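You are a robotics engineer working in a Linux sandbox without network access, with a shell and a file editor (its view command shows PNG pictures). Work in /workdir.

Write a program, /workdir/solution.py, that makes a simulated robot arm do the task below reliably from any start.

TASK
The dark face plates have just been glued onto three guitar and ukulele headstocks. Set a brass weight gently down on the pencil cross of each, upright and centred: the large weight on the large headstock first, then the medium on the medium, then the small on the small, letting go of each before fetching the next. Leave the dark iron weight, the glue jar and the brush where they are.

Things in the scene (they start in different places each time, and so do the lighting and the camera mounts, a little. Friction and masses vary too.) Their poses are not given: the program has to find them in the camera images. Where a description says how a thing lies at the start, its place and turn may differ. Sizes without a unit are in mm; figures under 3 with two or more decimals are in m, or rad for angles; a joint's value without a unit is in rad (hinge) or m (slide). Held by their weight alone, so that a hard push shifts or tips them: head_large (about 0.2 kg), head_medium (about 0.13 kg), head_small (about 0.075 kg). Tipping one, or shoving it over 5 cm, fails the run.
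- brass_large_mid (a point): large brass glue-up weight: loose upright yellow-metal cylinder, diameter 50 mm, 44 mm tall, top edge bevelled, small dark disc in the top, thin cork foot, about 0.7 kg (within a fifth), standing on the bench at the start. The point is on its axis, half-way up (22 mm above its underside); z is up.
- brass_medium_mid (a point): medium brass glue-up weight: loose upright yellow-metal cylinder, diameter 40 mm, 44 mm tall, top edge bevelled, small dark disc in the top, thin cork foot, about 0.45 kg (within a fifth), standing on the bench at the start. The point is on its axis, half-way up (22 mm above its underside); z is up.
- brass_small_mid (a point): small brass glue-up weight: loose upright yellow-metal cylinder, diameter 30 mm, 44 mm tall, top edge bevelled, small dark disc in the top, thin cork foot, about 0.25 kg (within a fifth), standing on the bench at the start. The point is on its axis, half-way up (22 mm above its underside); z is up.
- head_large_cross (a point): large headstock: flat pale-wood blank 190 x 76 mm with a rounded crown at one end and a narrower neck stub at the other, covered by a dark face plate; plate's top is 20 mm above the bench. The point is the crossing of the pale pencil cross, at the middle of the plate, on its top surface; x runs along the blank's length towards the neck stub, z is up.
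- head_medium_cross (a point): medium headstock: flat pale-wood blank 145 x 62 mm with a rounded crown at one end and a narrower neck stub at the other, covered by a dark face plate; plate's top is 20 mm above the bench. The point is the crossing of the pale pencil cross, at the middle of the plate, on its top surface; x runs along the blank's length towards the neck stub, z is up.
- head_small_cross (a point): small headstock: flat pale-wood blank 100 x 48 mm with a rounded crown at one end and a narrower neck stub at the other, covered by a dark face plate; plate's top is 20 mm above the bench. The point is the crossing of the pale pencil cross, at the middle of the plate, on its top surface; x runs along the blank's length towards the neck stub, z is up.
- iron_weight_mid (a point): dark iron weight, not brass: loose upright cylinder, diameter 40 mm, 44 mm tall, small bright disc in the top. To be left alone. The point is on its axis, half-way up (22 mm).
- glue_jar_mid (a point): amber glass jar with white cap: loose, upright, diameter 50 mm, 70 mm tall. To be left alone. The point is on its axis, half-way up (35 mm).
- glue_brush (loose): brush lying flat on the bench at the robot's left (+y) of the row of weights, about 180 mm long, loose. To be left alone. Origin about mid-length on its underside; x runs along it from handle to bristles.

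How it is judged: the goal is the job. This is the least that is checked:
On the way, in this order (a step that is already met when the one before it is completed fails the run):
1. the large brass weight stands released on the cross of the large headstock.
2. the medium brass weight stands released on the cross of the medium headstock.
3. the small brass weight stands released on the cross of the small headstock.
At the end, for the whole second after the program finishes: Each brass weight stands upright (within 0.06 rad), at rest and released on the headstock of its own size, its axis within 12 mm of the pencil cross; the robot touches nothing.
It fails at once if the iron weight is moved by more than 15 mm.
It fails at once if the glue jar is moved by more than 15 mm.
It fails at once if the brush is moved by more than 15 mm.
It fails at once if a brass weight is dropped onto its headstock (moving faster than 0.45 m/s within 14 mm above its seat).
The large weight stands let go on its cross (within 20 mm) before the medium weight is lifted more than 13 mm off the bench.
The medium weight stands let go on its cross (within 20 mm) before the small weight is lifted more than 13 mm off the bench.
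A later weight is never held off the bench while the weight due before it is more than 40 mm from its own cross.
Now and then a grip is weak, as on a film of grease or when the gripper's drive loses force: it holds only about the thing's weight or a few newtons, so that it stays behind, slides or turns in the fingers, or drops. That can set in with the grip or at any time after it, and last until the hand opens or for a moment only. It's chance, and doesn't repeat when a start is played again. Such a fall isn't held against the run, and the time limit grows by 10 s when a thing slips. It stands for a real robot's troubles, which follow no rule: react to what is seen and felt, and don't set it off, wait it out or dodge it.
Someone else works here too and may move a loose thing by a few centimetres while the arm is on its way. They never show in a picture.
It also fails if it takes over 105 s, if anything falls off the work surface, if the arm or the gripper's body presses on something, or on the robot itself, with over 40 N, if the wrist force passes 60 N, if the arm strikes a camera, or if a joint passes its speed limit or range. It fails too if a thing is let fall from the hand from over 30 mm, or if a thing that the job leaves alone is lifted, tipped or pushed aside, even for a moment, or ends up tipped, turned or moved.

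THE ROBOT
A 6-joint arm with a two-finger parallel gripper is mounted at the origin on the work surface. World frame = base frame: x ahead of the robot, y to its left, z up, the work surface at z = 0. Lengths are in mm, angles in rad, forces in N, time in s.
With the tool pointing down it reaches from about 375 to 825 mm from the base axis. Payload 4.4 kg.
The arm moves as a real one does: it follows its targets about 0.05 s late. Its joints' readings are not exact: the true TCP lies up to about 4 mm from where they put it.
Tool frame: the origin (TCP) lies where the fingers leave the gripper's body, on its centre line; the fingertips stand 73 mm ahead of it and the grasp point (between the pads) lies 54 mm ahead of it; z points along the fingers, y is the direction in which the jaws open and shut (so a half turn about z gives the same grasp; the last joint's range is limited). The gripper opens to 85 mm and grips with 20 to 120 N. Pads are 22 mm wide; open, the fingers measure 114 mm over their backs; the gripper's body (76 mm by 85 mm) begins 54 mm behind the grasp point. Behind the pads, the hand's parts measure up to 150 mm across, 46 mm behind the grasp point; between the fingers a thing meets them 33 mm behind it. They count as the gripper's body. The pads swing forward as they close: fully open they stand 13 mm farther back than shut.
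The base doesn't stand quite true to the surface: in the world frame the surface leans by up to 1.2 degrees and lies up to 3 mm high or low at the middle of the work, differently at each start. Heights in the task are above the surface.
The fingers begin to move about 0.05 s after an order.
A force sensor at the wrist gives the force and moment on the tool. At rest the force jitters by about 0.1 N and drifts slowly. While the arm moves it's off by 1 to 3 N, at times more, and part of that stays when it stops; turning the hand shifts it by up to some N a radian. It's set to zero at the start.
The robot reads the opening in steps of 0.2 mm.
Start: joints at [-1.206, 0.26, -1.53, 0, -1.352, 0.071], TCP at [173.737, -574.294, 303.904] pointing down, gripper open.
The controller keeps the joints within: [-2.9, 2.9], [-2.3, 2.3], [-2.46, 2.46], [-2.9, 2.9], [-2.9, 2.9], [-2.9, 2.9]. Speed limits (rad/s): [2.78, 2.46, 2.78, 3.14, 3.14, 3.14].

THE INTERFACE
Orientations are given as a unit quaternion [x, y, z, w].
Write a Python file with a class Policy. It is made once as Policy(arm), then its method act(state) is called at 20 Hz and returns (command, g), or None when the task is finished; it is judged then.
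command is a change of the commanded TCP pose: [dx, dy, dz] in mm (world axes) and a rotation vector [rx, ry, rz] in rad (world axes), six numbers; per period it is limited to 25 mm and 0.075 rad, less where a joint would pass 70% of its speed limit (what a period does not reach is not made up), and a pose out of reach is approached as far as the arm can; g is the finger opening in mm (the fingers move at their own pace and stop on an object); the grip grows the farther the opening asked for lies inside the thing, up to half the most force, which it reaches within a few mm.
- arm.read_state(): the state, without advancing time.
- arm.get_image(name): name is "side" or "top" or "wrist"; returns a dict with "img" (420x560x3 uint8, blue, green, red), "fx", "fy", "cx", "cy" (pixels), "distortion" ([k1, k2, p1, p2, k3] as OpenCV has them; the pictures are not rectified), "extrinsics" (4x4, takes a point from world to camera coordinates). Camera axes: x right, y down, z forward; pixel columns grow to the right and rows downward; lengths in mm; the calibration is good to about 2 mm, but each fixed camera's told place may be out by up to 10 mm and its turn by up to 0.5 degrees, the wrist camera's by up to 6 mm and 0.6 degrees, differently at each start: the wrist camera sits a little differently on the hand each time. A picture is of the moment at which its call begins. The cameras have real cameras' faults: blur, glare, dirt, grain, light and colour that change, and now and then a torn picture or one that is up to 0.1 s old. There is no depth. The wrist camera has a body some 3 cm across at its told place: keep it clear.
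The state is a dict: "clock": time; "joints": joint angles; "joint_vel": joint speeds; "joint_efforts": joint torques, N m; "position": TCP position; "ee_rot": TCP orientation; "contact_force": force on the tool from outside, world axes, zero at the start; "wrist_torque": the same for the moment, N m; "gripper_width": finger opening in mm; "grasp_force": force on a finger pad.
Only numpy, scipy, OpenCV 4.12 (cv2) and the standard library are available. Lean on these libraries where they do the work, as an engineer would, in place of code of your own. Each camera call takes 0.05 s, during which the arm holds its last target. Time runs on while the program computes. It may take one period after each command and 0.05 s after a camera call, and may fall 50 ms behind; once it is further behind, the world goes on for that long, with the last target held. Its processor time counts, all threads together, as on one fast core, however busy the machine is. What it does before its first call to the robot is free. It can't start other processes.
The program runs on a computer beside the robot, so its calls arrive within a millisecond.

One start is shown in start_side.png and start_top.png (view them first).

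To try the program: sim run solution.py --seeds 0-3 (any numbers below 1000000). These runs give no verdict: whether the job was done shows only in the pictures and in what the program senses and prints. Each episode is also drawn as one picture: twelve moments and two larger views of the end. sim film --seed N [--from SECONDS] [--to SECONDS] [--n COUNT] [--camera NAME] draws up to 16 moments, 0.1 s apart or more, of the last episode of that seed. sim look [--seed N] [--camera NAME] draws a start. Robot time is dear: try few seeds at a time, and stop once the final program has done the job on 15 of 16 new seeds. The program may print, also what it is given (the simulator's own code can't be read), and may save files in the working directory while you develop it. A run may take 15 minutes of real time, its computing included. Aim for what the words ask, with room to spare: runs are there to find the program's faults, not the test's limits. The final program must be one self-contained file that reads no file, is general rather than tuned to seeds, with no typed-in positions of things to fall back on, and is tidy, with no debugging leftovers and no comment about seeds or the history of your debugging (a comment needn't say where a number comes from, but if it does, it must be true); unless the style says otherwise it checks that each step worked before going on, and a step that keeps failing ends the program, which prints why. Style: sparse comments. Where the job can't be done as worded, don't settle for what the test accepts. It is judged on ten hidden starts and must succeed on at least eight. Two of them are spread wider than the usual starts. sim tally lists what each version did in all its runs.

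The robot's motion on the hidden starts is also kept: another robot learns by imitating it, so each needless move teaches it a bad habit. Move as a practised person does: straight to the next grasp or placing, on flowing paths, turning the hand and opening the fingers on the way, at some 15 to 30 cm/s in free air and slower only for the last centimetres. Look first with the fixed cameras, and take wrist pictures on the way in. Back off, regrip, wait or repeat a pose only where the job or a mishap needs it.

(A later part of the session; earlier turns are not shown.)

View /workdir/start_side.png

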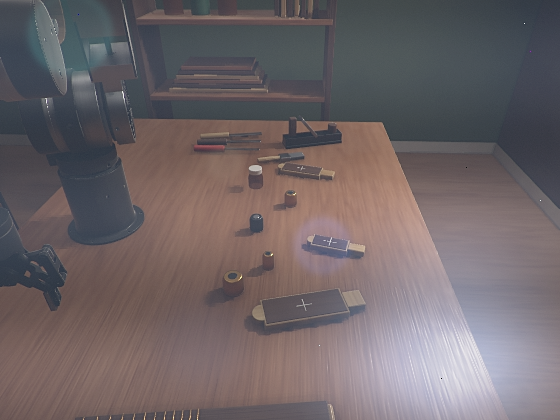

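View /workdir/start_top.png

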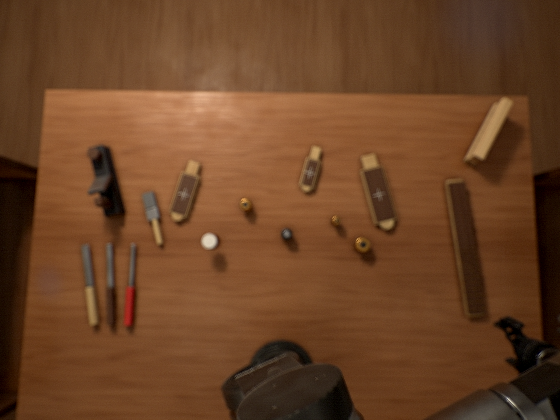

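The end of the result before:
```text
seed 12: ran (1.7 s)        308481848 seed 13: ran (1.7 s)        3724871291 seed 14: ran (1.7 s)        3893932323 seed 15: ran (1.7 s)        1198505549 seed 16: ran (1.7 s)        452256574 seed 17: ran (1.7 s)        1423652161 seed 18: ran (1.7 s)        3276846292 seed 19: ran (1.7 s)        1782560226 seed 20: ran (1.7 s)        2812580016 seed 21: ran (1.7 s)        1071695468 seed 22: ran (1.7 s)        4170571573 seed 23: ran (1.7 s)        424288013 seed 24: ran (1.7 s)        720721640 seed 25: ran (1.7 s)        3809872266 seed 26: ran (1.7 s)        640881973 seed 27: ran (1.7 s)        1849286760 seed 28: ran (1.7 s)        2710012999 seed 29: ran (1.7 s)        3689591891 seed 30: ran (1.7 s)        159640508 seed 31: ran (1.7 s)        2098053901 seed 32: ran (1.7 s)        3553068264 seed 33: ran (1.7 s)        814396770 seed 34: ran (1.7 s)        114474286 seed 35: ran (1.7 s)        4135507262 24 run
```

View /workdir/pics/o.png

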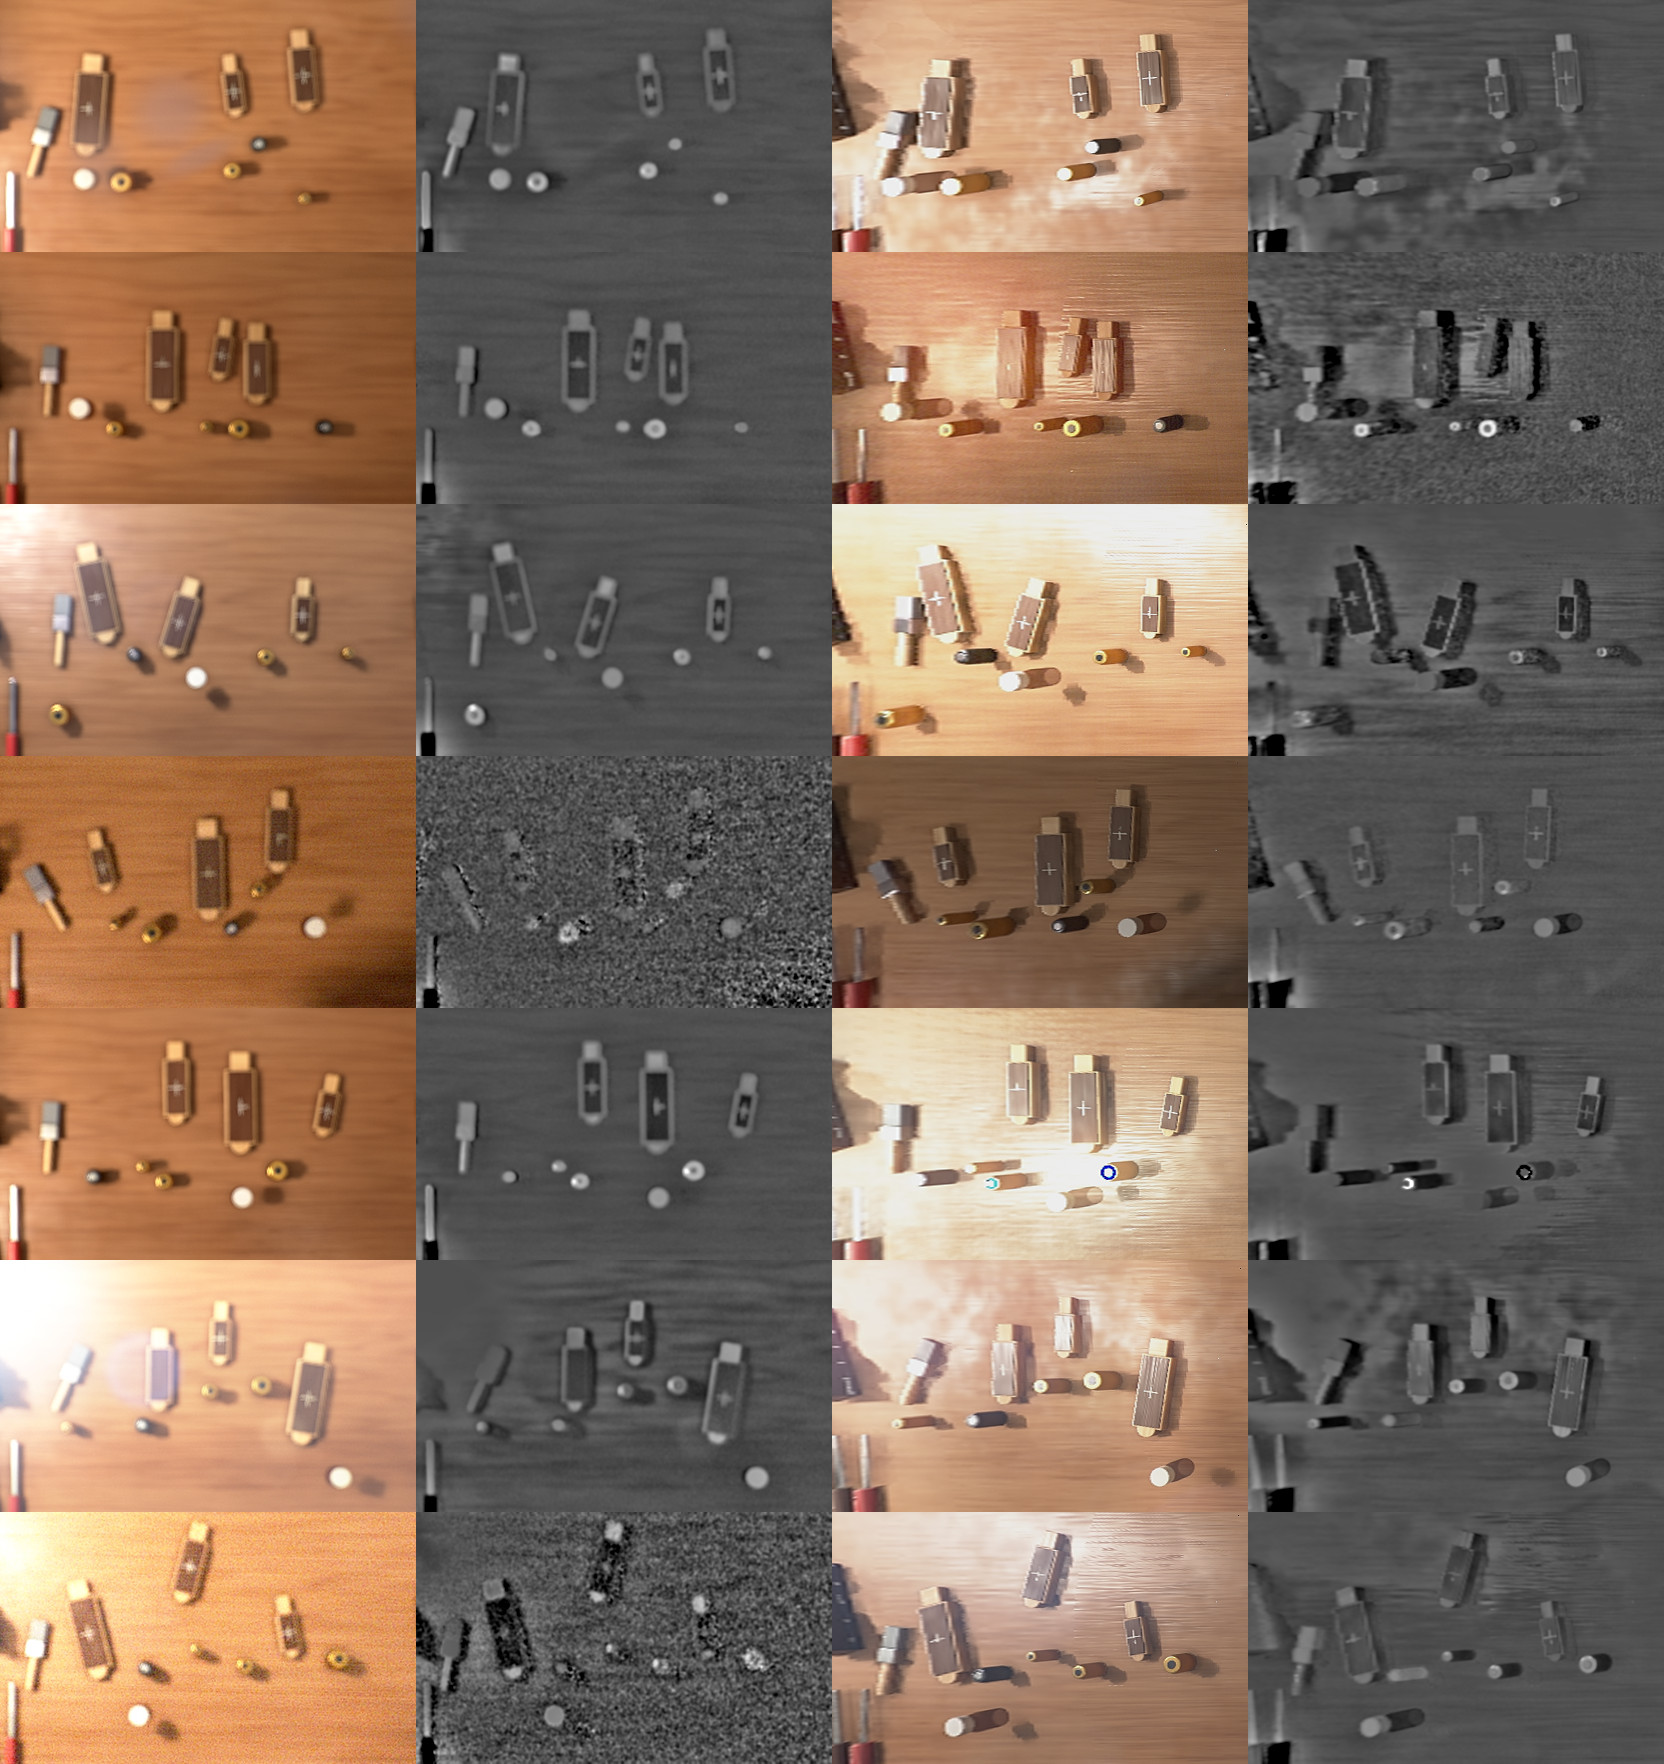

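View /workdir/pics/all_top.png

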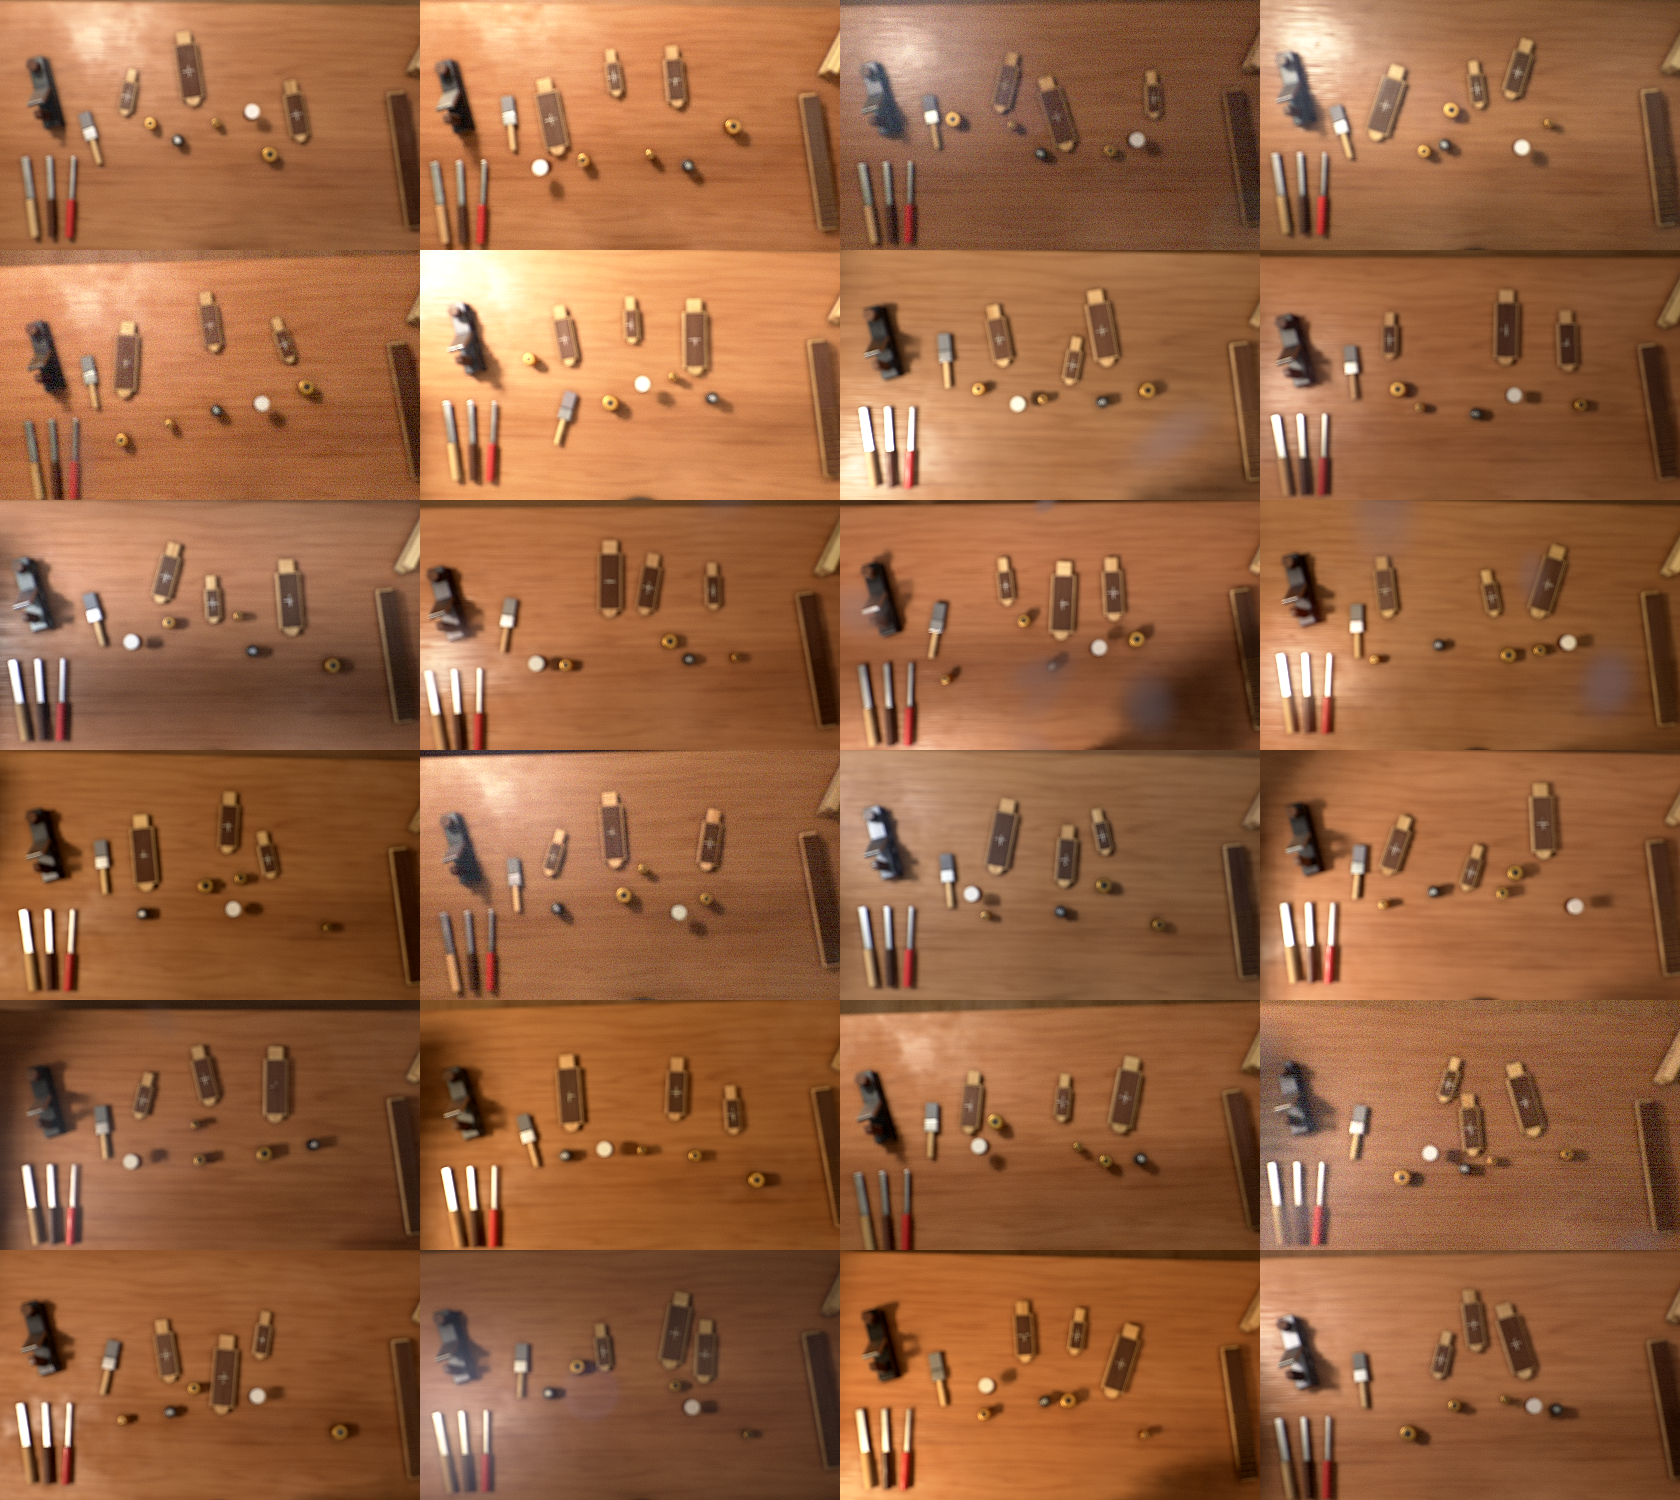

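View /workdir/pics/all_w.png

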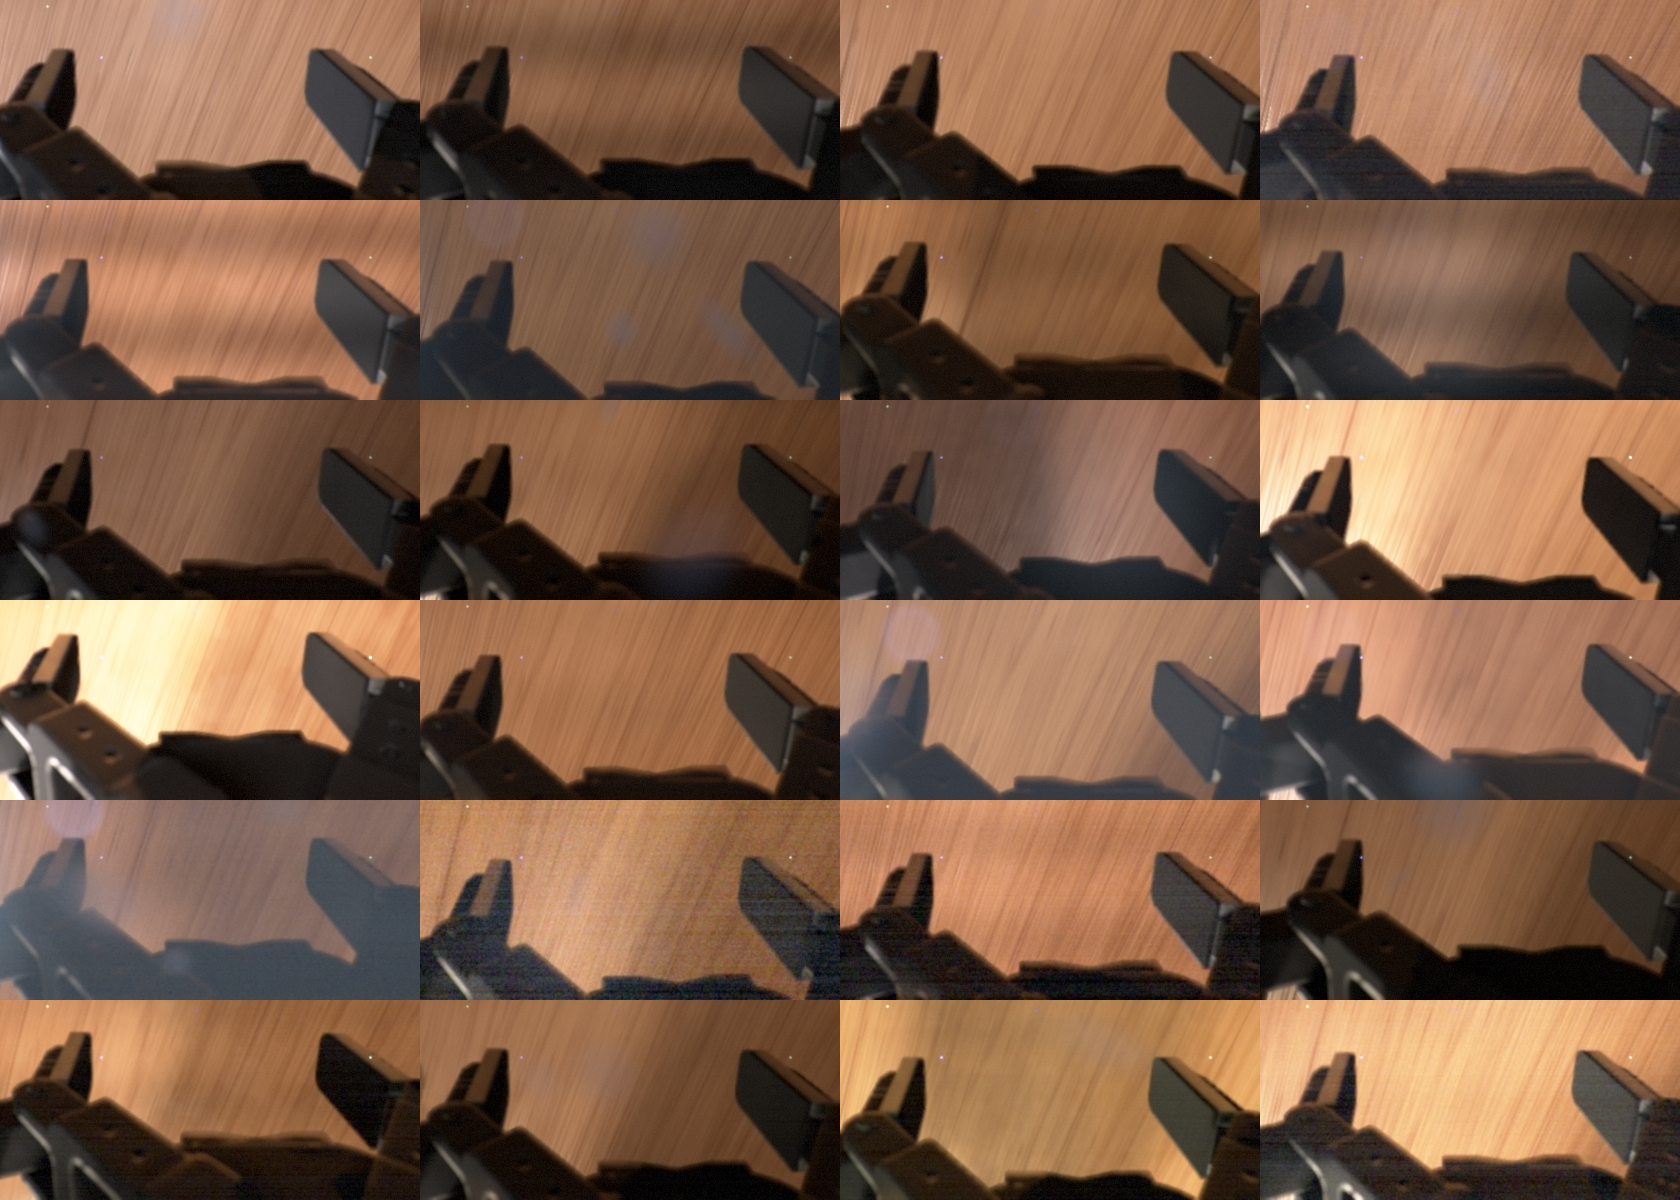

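```bash
cd /workdir; cat > show4.py <<'E'
import pickle,cv2,numpy as np,sys
def ortho(f,z,c,h=160,res=.6):
    xs=np.arange(c[0]+h,c[0]-h,-res);ys=np.arange(c[1]+h,c[1]-h,-res)
    X,Y=np.meshgrid(xs,ys,indexing='ij')
    P=np.stack([X,Y,X*0+z,X*0+1],-1)@f['extrinsics'].T
    x,y=P[...,0]/P[...,2],P[...,1]/P[...,2];r=x*x+y*y;k=1+f['distortion'][0]*r+f['distortion'][1]*r*r
    o=cv2.remap(f['img'],(x*k*f['fx']+f['cx']).astype('f4'),(y*k*f['fy']+f['cy']).astype('f4'),cv2.INTER_CUBIC)
    return o
out=[]
for k,idx,z in ((0,(9,13,21),20),(1,(13,15,21),20),(0,(7,13,15),44)):
    L=[r for r in pickle.load(open(f'data/sweep_{k}.pkl','rb')) if 'f' in r]
    out.append(np.hstack([ortho(L[i]['f'],z,L[i]['st']['position'][:2]+[30,20],*((160,.6) if z==20 else (160,.6))) for i in idx]))
cv2.imwrite('pics/o.png',np.vstack(out))
m=np.mean([pickle.load(open(f'data/start_{k}.pkl','rb'))['wrist'][0]['img'] for k in range(36)],0)
a=pickle.load(open(f'data/start_12.pkl','rb'))['wrist'][0]['img']
cv2.imwrite('pics/w.png',cv2.resize(np.vstack([m[240:,140:],a[240:,140:]]).astype('u1'),None,fx=4,fy=4,interpolation=cv2.INTER_CUBIC))
E
python3 show4.py
```

View /workdir/pics/o.png

View /workdir/pics/w.png

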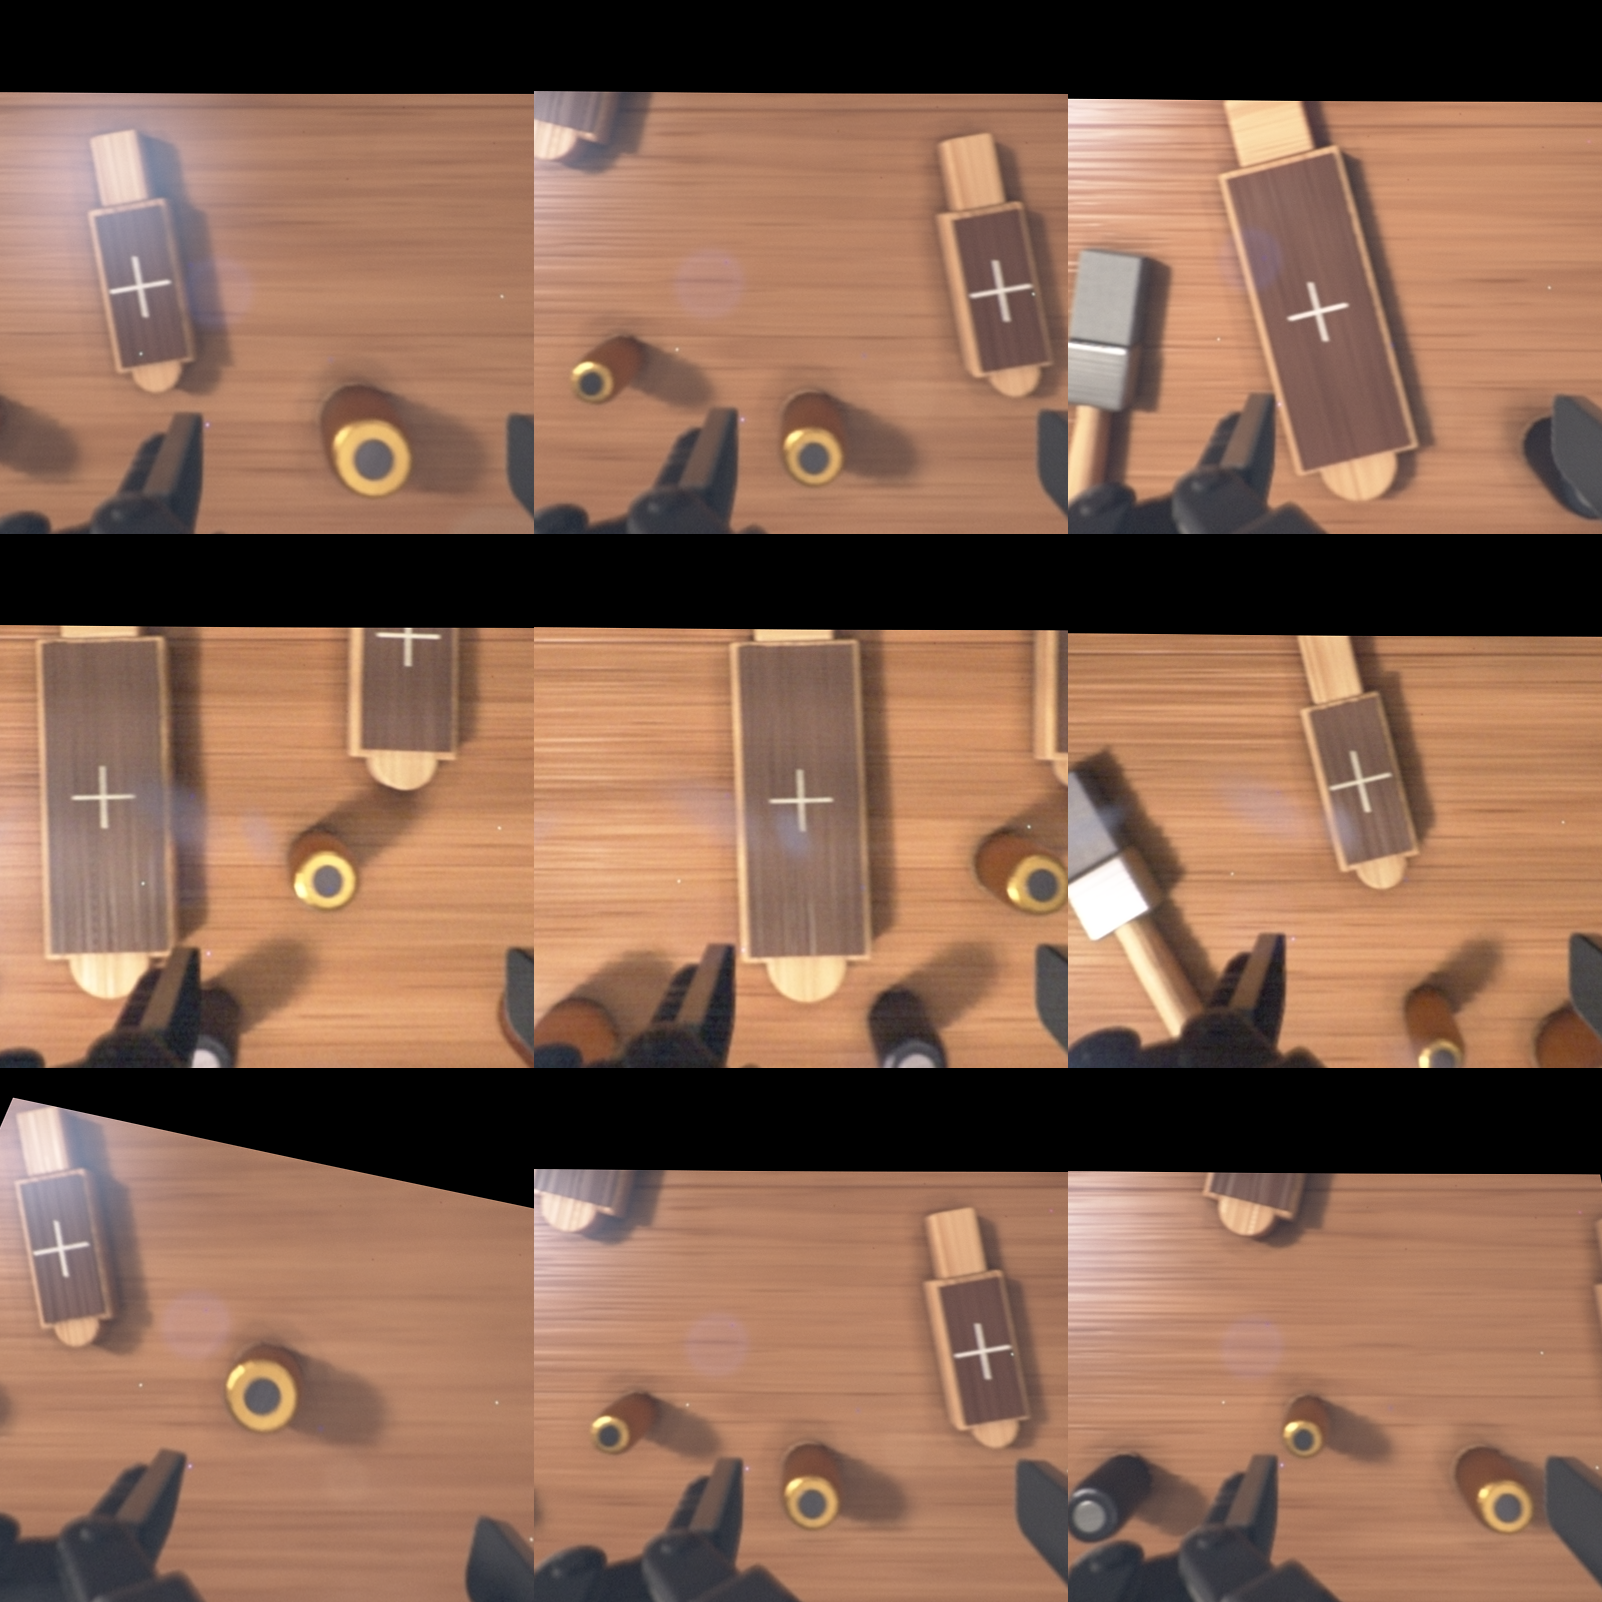

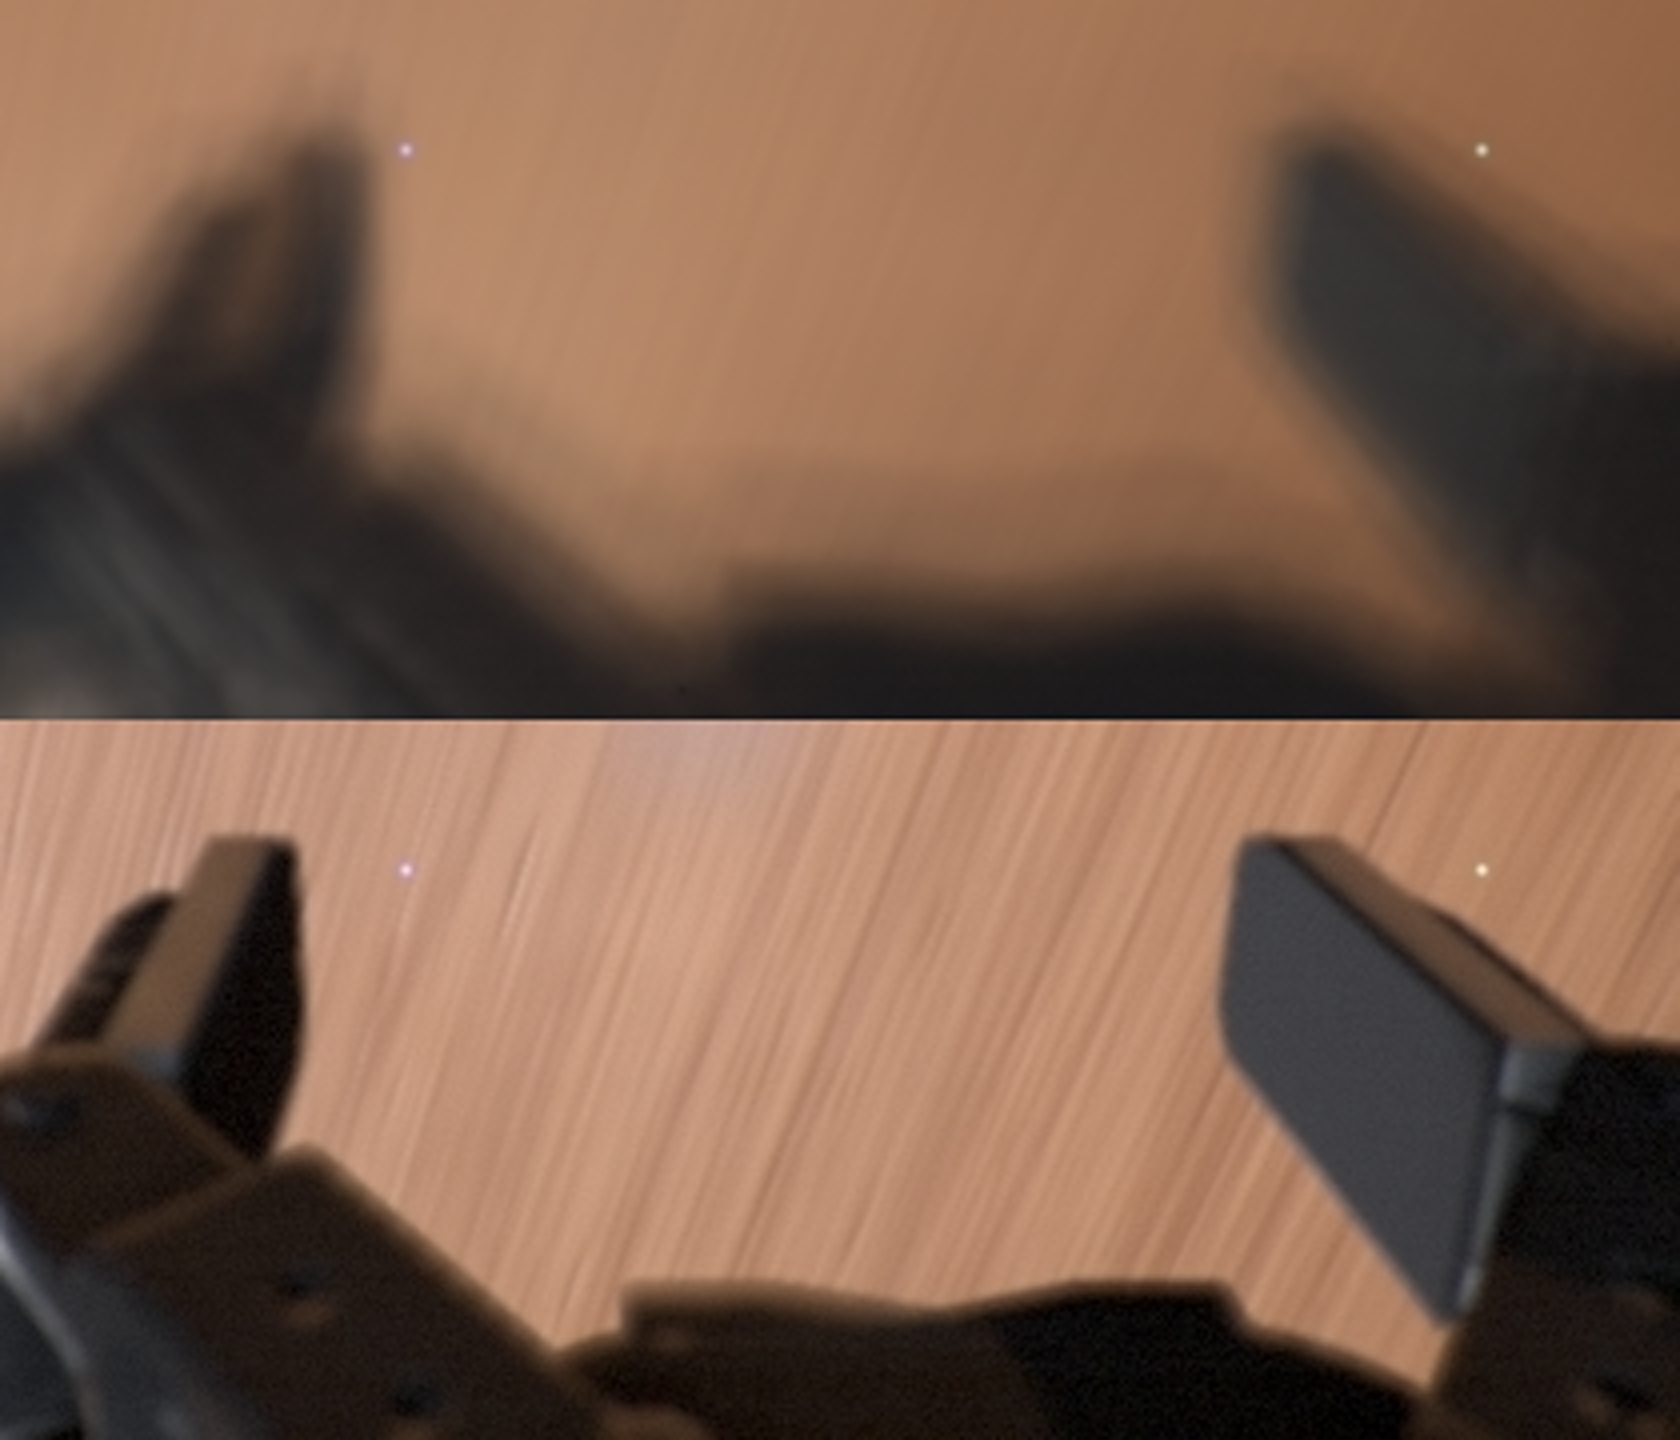

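```bash
cd /workdir; cat > vis.py <<'E'
import itertools

import cv2
import numpy as np
from scipy.optimize import least_squares
from scipy.spatial.transform import Rotation

cv2.setNumThreads(1)

SIZES = ("large", "medium", "small")
RADIUS = dict(large=25.0, medium=20.0, small=15.0, iron=20.0, jar=25.0)
BLANK = dict(large=(190.0, 76.0), medium=(145.0, 62.0), small=(100.0, 48.0))
WEIGHT_H, JAR_H, PLATE_H = 44.0, 70.0, 20.0
BEVEL, DISC = 4.0, 0.44


def unit(angle):
    return np.array([np.cos(angle), np.sin(angle)])


def blur(img, sigma):
    return cv2.GaussianBlur(img, (0, 0), sigma)


class View:
    """A picture with its camera model."""

    def __init__(self, shots):
        shot = shots[0]
        self.img = np.mean([s["img"] for s in shots], axis=0, dtype=np.float32)
        self.focal = np.array([shot["fx"], shot["fy"]])
        self.centre = np.array([shot["cx"], shot["cy"]])
        self.distortion = np.asarray(shot["distortion"], float)
        self.rot = shot["extrinsics"][:3, :3]
        self.eye = -self.rot.T @ shot["extrinsics"][:3, 3]

    def project(self, points):
        cam = (points - self.eye) @ self.rot.T
        xy = cam[..., :2] / np.maximum(cam[..., 2:], 1.0)
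        r2 = np.minimum(xy[..., :1] ** 2 + xy[..., 1:] ** 2, 2.0)
        k1, k2 = self.distortion[:2]
        return xy * (1 + r2 * (k1 + k2 * r2)) * self.focal + self.centre

    def sample(self, points, img=None):
        uv = self.project(points).astype(np.float32)
        return cv2.remap(self.img if img is None else img, uv, None, cv2.INTER_LINEAR, borderMode=cv2.BORDER_REPLICATE)


def grid(centre, half, step, z):
    """Points of a level patch, rows along x and columns along y."""
    nx, ny = (np.ones(2) * half / step).astype(int)
    x, y = np.meshgrid(np.arange(-nx, nx + 1) * step, np.arange(-ny, ny + 1) * step, indexing="ij")
    return np.dstack([x + centre[0], y + centre[1], np.full(x.shape, float(z))])


def opponents(img):
    """Lightness, yellowness and blueness, in logarithms so that shade matters little."""
    mix = np.array([[0, 1, 0], [-0.3, 1, -0.7], [0.5, 0, -0.5]], np.float32) * [[1], [4], [1]]
    return cv2.transform(cv2.log(img + 25), mix)


def against_bench(colours, step):
    """Colours less those of the bench around."""
    small = cv2.resize(colours, None, fx=step / 24, fy=step / 24, interpolation=cv2.INTER_AREA)
    small = cv2.medianBlur(cv2.medianBlur(small, 5), 5)
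    return colours - cv2.resize(small, colours.shape[1::-1], interpolation=cv2.INTER_LINEAR)
E
cat > t1.py <<'E'
from vis import *
import pickle,time
def head_template(size,yaw,step):
    L,W=BLANK[size]
    p=grid((0,0),np.array([L/2+55,L/2*abs(np.sin(yaw))+W/2+45]),step/2,0)[...,:2]
    a,b=p@unit(yaw),np.abs(p@unit(yaw+np.pi/2))
    wood=(np.abs(a)<L/2)&(b<W/2)|(a>0)&(a<L/2+45)&(b<.31*W)|(np.hypot(a+L/2,b)<.32*W)
    plate=(np.abs(a)<L/2-3)&(b<W/2-4)
    cross=(np.maximum(np.abs(a),b)<18)&(np.minimum(np.abs(a),b)<1.5)
    t=np.where(plate&~cross,-1,wood*1.).astype('f4')
    return blur(t,4/(step/2))[::2,::2].copy()
step=4.
YAWS=np.radians(np.arange(-60,61,6))
T={s:[head_template(s,y,step) for y in YAWS] for s in SIZES}
res={}
for k in range(36):
    d=pickle.load(open(f'data/start_{k}.pkl','rb'))
    t0=time.process_time()
    v=View(d['top']); G=grid((560,0),np.array([380,580]),step,20)
    c=against_bench(opponents(v.sample(G)),step)
    f=c[...,0]+.5*c[...,1]
    f=f/np.sqrt(blur(f*f,40/step)+.05**2)
    cand={}
    for s in SIZES:
        S=np.array([cv2.filter2D(f,-1,t/np.linalg.norm(t),borderType=cv2.BORDER_CONSTANT) for t in T[s]])
        b=S.max(0); pk=np.argwhere((b==cv2.dilate(b,np.ones((15,15))))); pk=sorted(pk,key=lambda p:-b[tuple(p)])[:6]
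        cand[s]=[(b[tuple(p)],G[tuple(p)][:2],YAWS[S[:,p[0],p[1]].argmax()]) for p in pk]
    al=sorted([c for c in itertools.product(*cand.values()) if all(np.linalg.norm(a[1]-b[1])>65 for a,b in itertools.combinations(c,2))],key=lambda c:-sum(x[0] for x in c))
    print(k,[(round(x[0]),x[1].astype(int).tolist(),round(np.degrees(x[2]))) for x in al[0]],round(sum(x[0] for x in al[0])-sum(x[0] for x in al[1]),1),round(time.process_time()-t0,2))
    res[k]=al[0]
pickle.dump(res,open('data/heads.pkl','wb'))
E
python3 t1.py
```

```text
0 [(26, [584, 308], -6), (31, [672, -240], 6), (24, [628, -60], 6)] 2.2 0.24
1 [(32, [684, -48], 6), (28, [596, -192], 6), (19, [224, 484], 12)] 0.6 0.23
2 [(31, [576, 120], 0), (22, [424, 244], 60), (21, [596, -32], -6)] 0.7 0.22
3 [(32, [560, -96], 6), (28, [512, -220], 18), (23, [376, 148], 12)] 2.1 0.22
4 [(28, [608, 332], 18), (28, [588, -264], -12), (23, [552, -104], 12)] 1.5 0.23
5 [(32, [624, 288], 12), (26, [560, 76], -18), (25, [576, -244], 0)] 0.4 0.23
6 [(30, [560, 4], 0), (26, [656, -180], 0), (20, [576, 276], 12)] 0.4 0.22
7 [(35, [612, -80], 0), (27, [660, 84], 0), (25, [600, -300], -12)] 4.5 0.22
8 [(36, [576, -104], 0), (33, [636, -292], 6), (23, [600, 180], -12)] 2.0 0.23
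9 [(23, [512, -256], -6), (22, [648, -52], 12), (20, [220, 492], 6)] 0.1 0.22
10 [(34, [692, -64], -6), (31, [680, 212], 6), (25, [700, 96], 6)] 3.2 0.22
11 [(31, [552, 308], 12), (29, [724, 48], -12), (26, [552, -204], 12)] 2.5 0.25
12 [(39, [708, 128], 12), (34, [564, -232], 12), (21, [224, 504], 6)] 0.6 0.21
13 [(27, [552, 292], 12), (28, [688, -116], 6), (23, [332, 280], 36)] 2.5 0.23
14 [(32, [568, 16], 18), (20, [220, 500], 12), (23, [620, -304], 6)] 1.2 0.22
15 [(25, [568, 316], -18), (26, [692, -120], -18), (20, [396, -200], 54)] 0.5 0.22
16 [(31, [596, 324], -6), (28, [712, 40], 6), (26, [640, -212], 18)] 2.4 0.21
17 [(33, [640, -160], 0), (26, [632, 276], 12), (24, [684, 52], 6)] 0.0 0.21
18 [(32, [664, -108], 12), (28, [632, 232], 12), (22, [548, -12], -6)] 4.3 0.2
19 [(35, [700, -88], 0), (32, [652, -292], 6), (22, [228, 500], 6)] 1.5 0.2
20 [(33, [608, -260], 6), (25, [684, 160], -12), (21, [224, 480], 12)] 1.2 0.2
21 [(39, [700, 92], 0), (30, [676, -36], -12), (26, [664, -256], 0)] 5.0 0.2
22 [(33, [600, 4], 0), (29, [636, -164], 6), (25, [660, 192], 6)] 4.4 0.21
23 [(37, [660, -232], -18), (26, [632, 316], 12), (25, [612, -40], 12)] 3.6 0.2
24 [(36, [588, 288], 6), (33, [696, 8], 0), (25, [588, -128], 18)] 5.6 0.2
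25 [(29, [656, 84], 6), (29, [612, -240], -6), (24, [332, -184], 48)] 2.3 0.21
26 [(32, [632, 208], -6), (28, [568, -4], -6), (22, [648, -132], 18)] 2.6 0.21
27 [(29, [704, -200], 6), (25, [596, 272], 0), (21, [524, 16], 6)] 0.7 0.2
28 [(30, [676, -160], 0), (27, [704, 80], 18), (22, [220, 496], 12)] 0.4 0.21
29 [(28, [636, 248], 6), (30, [640, -100], -6), (26, [564, -284], 6)] 4.9 0.21
30 [(34, [624, -220], -12), (23, [592, -32], 6), (24, [424, 208], 48)] 0.3 0.2
31 [(35, [640, -164], 18), (22, [224, 496], 6), (23, [392, 184], -24)] 0.2 0.2
32 [(30, [508, 0], 0), (25, [576, 192], 12), (24, [632, -120], -6)] 4.5 0.21
33 [(31, [652, -108], -12), (23, [576, -204], -6), (24, [224, 516], 6)] 1.3 0.22
34 [(38, [572, -208], -18), (32, [664, 120], 6), (26, [664, -56], -6)] 3.0 0.2
35 [(36, [640, -116], 18), (26, [708, 28], 6), (22, [592, 132], -12)] 1.5 0.21
```

```bash
cd /workdir; cat >> vis.py <<'E'


def gradients(img):
    return cv2.Sobel(img, -1, 0, 1, scale=1 / 8), cv2.Sobel(img, -1, 1, 0, scale=1 / 8)


def edge_field(img, floor):
    """Correlating this with a drawing sums how well the picture's edges follow the drawing's."""
    gx, gy = gradients(img)
    size = np.sqrt(gx * gx + gy * gy + floor * floor)
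    return -cv2.Sobel(gx / size, -1, 0, 1, scale=1 / 8) - cv2.Sobel(gy / size, -1, 1, 0, scale=1 / 8)


def edge_kernel(drawing):
    return drawing / np.hypot(*gradients(drawing)).sum()
E
cat > t1.py <<'E'
from vis import *
import pickle,time,sys
def head_template(size,yaw,step):
    L,W=BLANK[size]
    p=grid((0,0),np.array([L/2+60,L/2*abs(np.sin(yaw))+W/2+48]),step,0)[...,:2]
    q=cv2.resize(p,None,fx=3,fy=3)
    a,b=q@unit(yaw),np.abs(q@unit(yaw+np.pi/2))
    wood=(np.abs(a)<L/2+1)&(b<W/2+1)|(a>0)&(a<L/2+45)&(b<.31*W)|(np.hypot(a+L/2,b)<.32*W)
    plate=(np.abs(a)<L/2-3)&(b<W/2-4)
    cross=(np.maximum(np.abs(a),b)<18)&(np.minimum(np.abs(a),b)<1.5)
    t=np.where(plate&~cross,PL,wood*1.).astype('f4')
    return edge_kernel(blur(cv2.resize(t,p.shape[1::-1],interpolation=cv2.INTER_AREA),3/step))
step=4.
YAWS=np.radians(np.arange(-60,61,5))
for PL,wy,fl in ((-.5,1,.03),(-.5,1,.06),(-1,.5,.03),(-.3,2,.06),(-.7,1,.015)):
  T={s:[head_template(s,y,step) for y in YAWS] for s in SIZES}
  res={};M=[];W=[]
  for k in range(36):
    d=pickle.load(open(f'data/start_{k}.pkl','rb'))
    t0=time.process_time()
    v=View(d['top']); G=grid((560,0),np.array([380,580]),step,20)
    c=opponents(v.sample(G))
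    f=edge_field(c[...,0]+wy*c[...,1],fl)
    cand={}
    for s in SIZES:
        S=np.array([cv2.filter2D(f,-1,t,borderType=cv2.BORDER_CONSTANT) for t in T[s]])
        b=S.max(0); pk=np.argwhere((b==cv2.dilate(b,np.ones((15,15))))); pk=sorted(pk,key=lambda p:-b[tuple(p)])[:6]
        cand[s]=[(b[tuple(p)],G[tuple(p)][:2],YAWS[S[:,p[0],p[1]].argmax()]) for p in pk]
    al=sorted([c for c in itertools.product(*cand.values()) if all(np.linalg.norm(a[1]-b[1])>65 for a,b in itertools.combinations(c,2))],key=lambda c:-sum(x[0] for x in c))
    M.append(sum(x[0] for x in al[0])-sum(x[0] for x in al[1]));W.append(min(x[0] for x in al[0]))
    res[k]=al[0]
  print(PL,wy,fl,np.sort(M)[:6].round(2),np.argsort(M)[:3],np.median(M),np.sort(W)[:4].round(2),time.process_time()-t0)
  if fl==.03 and wy==1: pickle.dump(res,open('data/heads.pkl','wb'))
E
python3 t1.py
```

```text
-0.5 1 0.03 [0.26 0.27 0.28 0.31 0.31 0.32] [ 9 17  6] 0.37278342 [0.62 0.66 0.66 0.66] 0.312175216
-0.5 1 0.06 [0.24 0.27 0.28 0.29 0.3  0.31] [ 9 14  6] 0.3679365 [0.57 0.6  0.63 0.64] 0.24568552599999904
-1 0.5 0.03 [0.11 0.21 0.21 0.22 0.22 0.22] [ 9 14 16] 0.2855779 [0.53 0.61 0.62 0.65] 0.24280621899999488
-0.3 2 0.06 [0.26 0.28 0.29 0.29 0.3  0.31] [ 6 11 14] 0.41950095 [0.6  0.61 0.62 0.63] 0.2763022099999972
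-0.7 1 0.015 [0.19 0.24 0.26 0.26 0.27 0.28] [ 9 17 14] 0.32652557 [0.61 0.66 0.66 0.68] 0.24199035100000543
```

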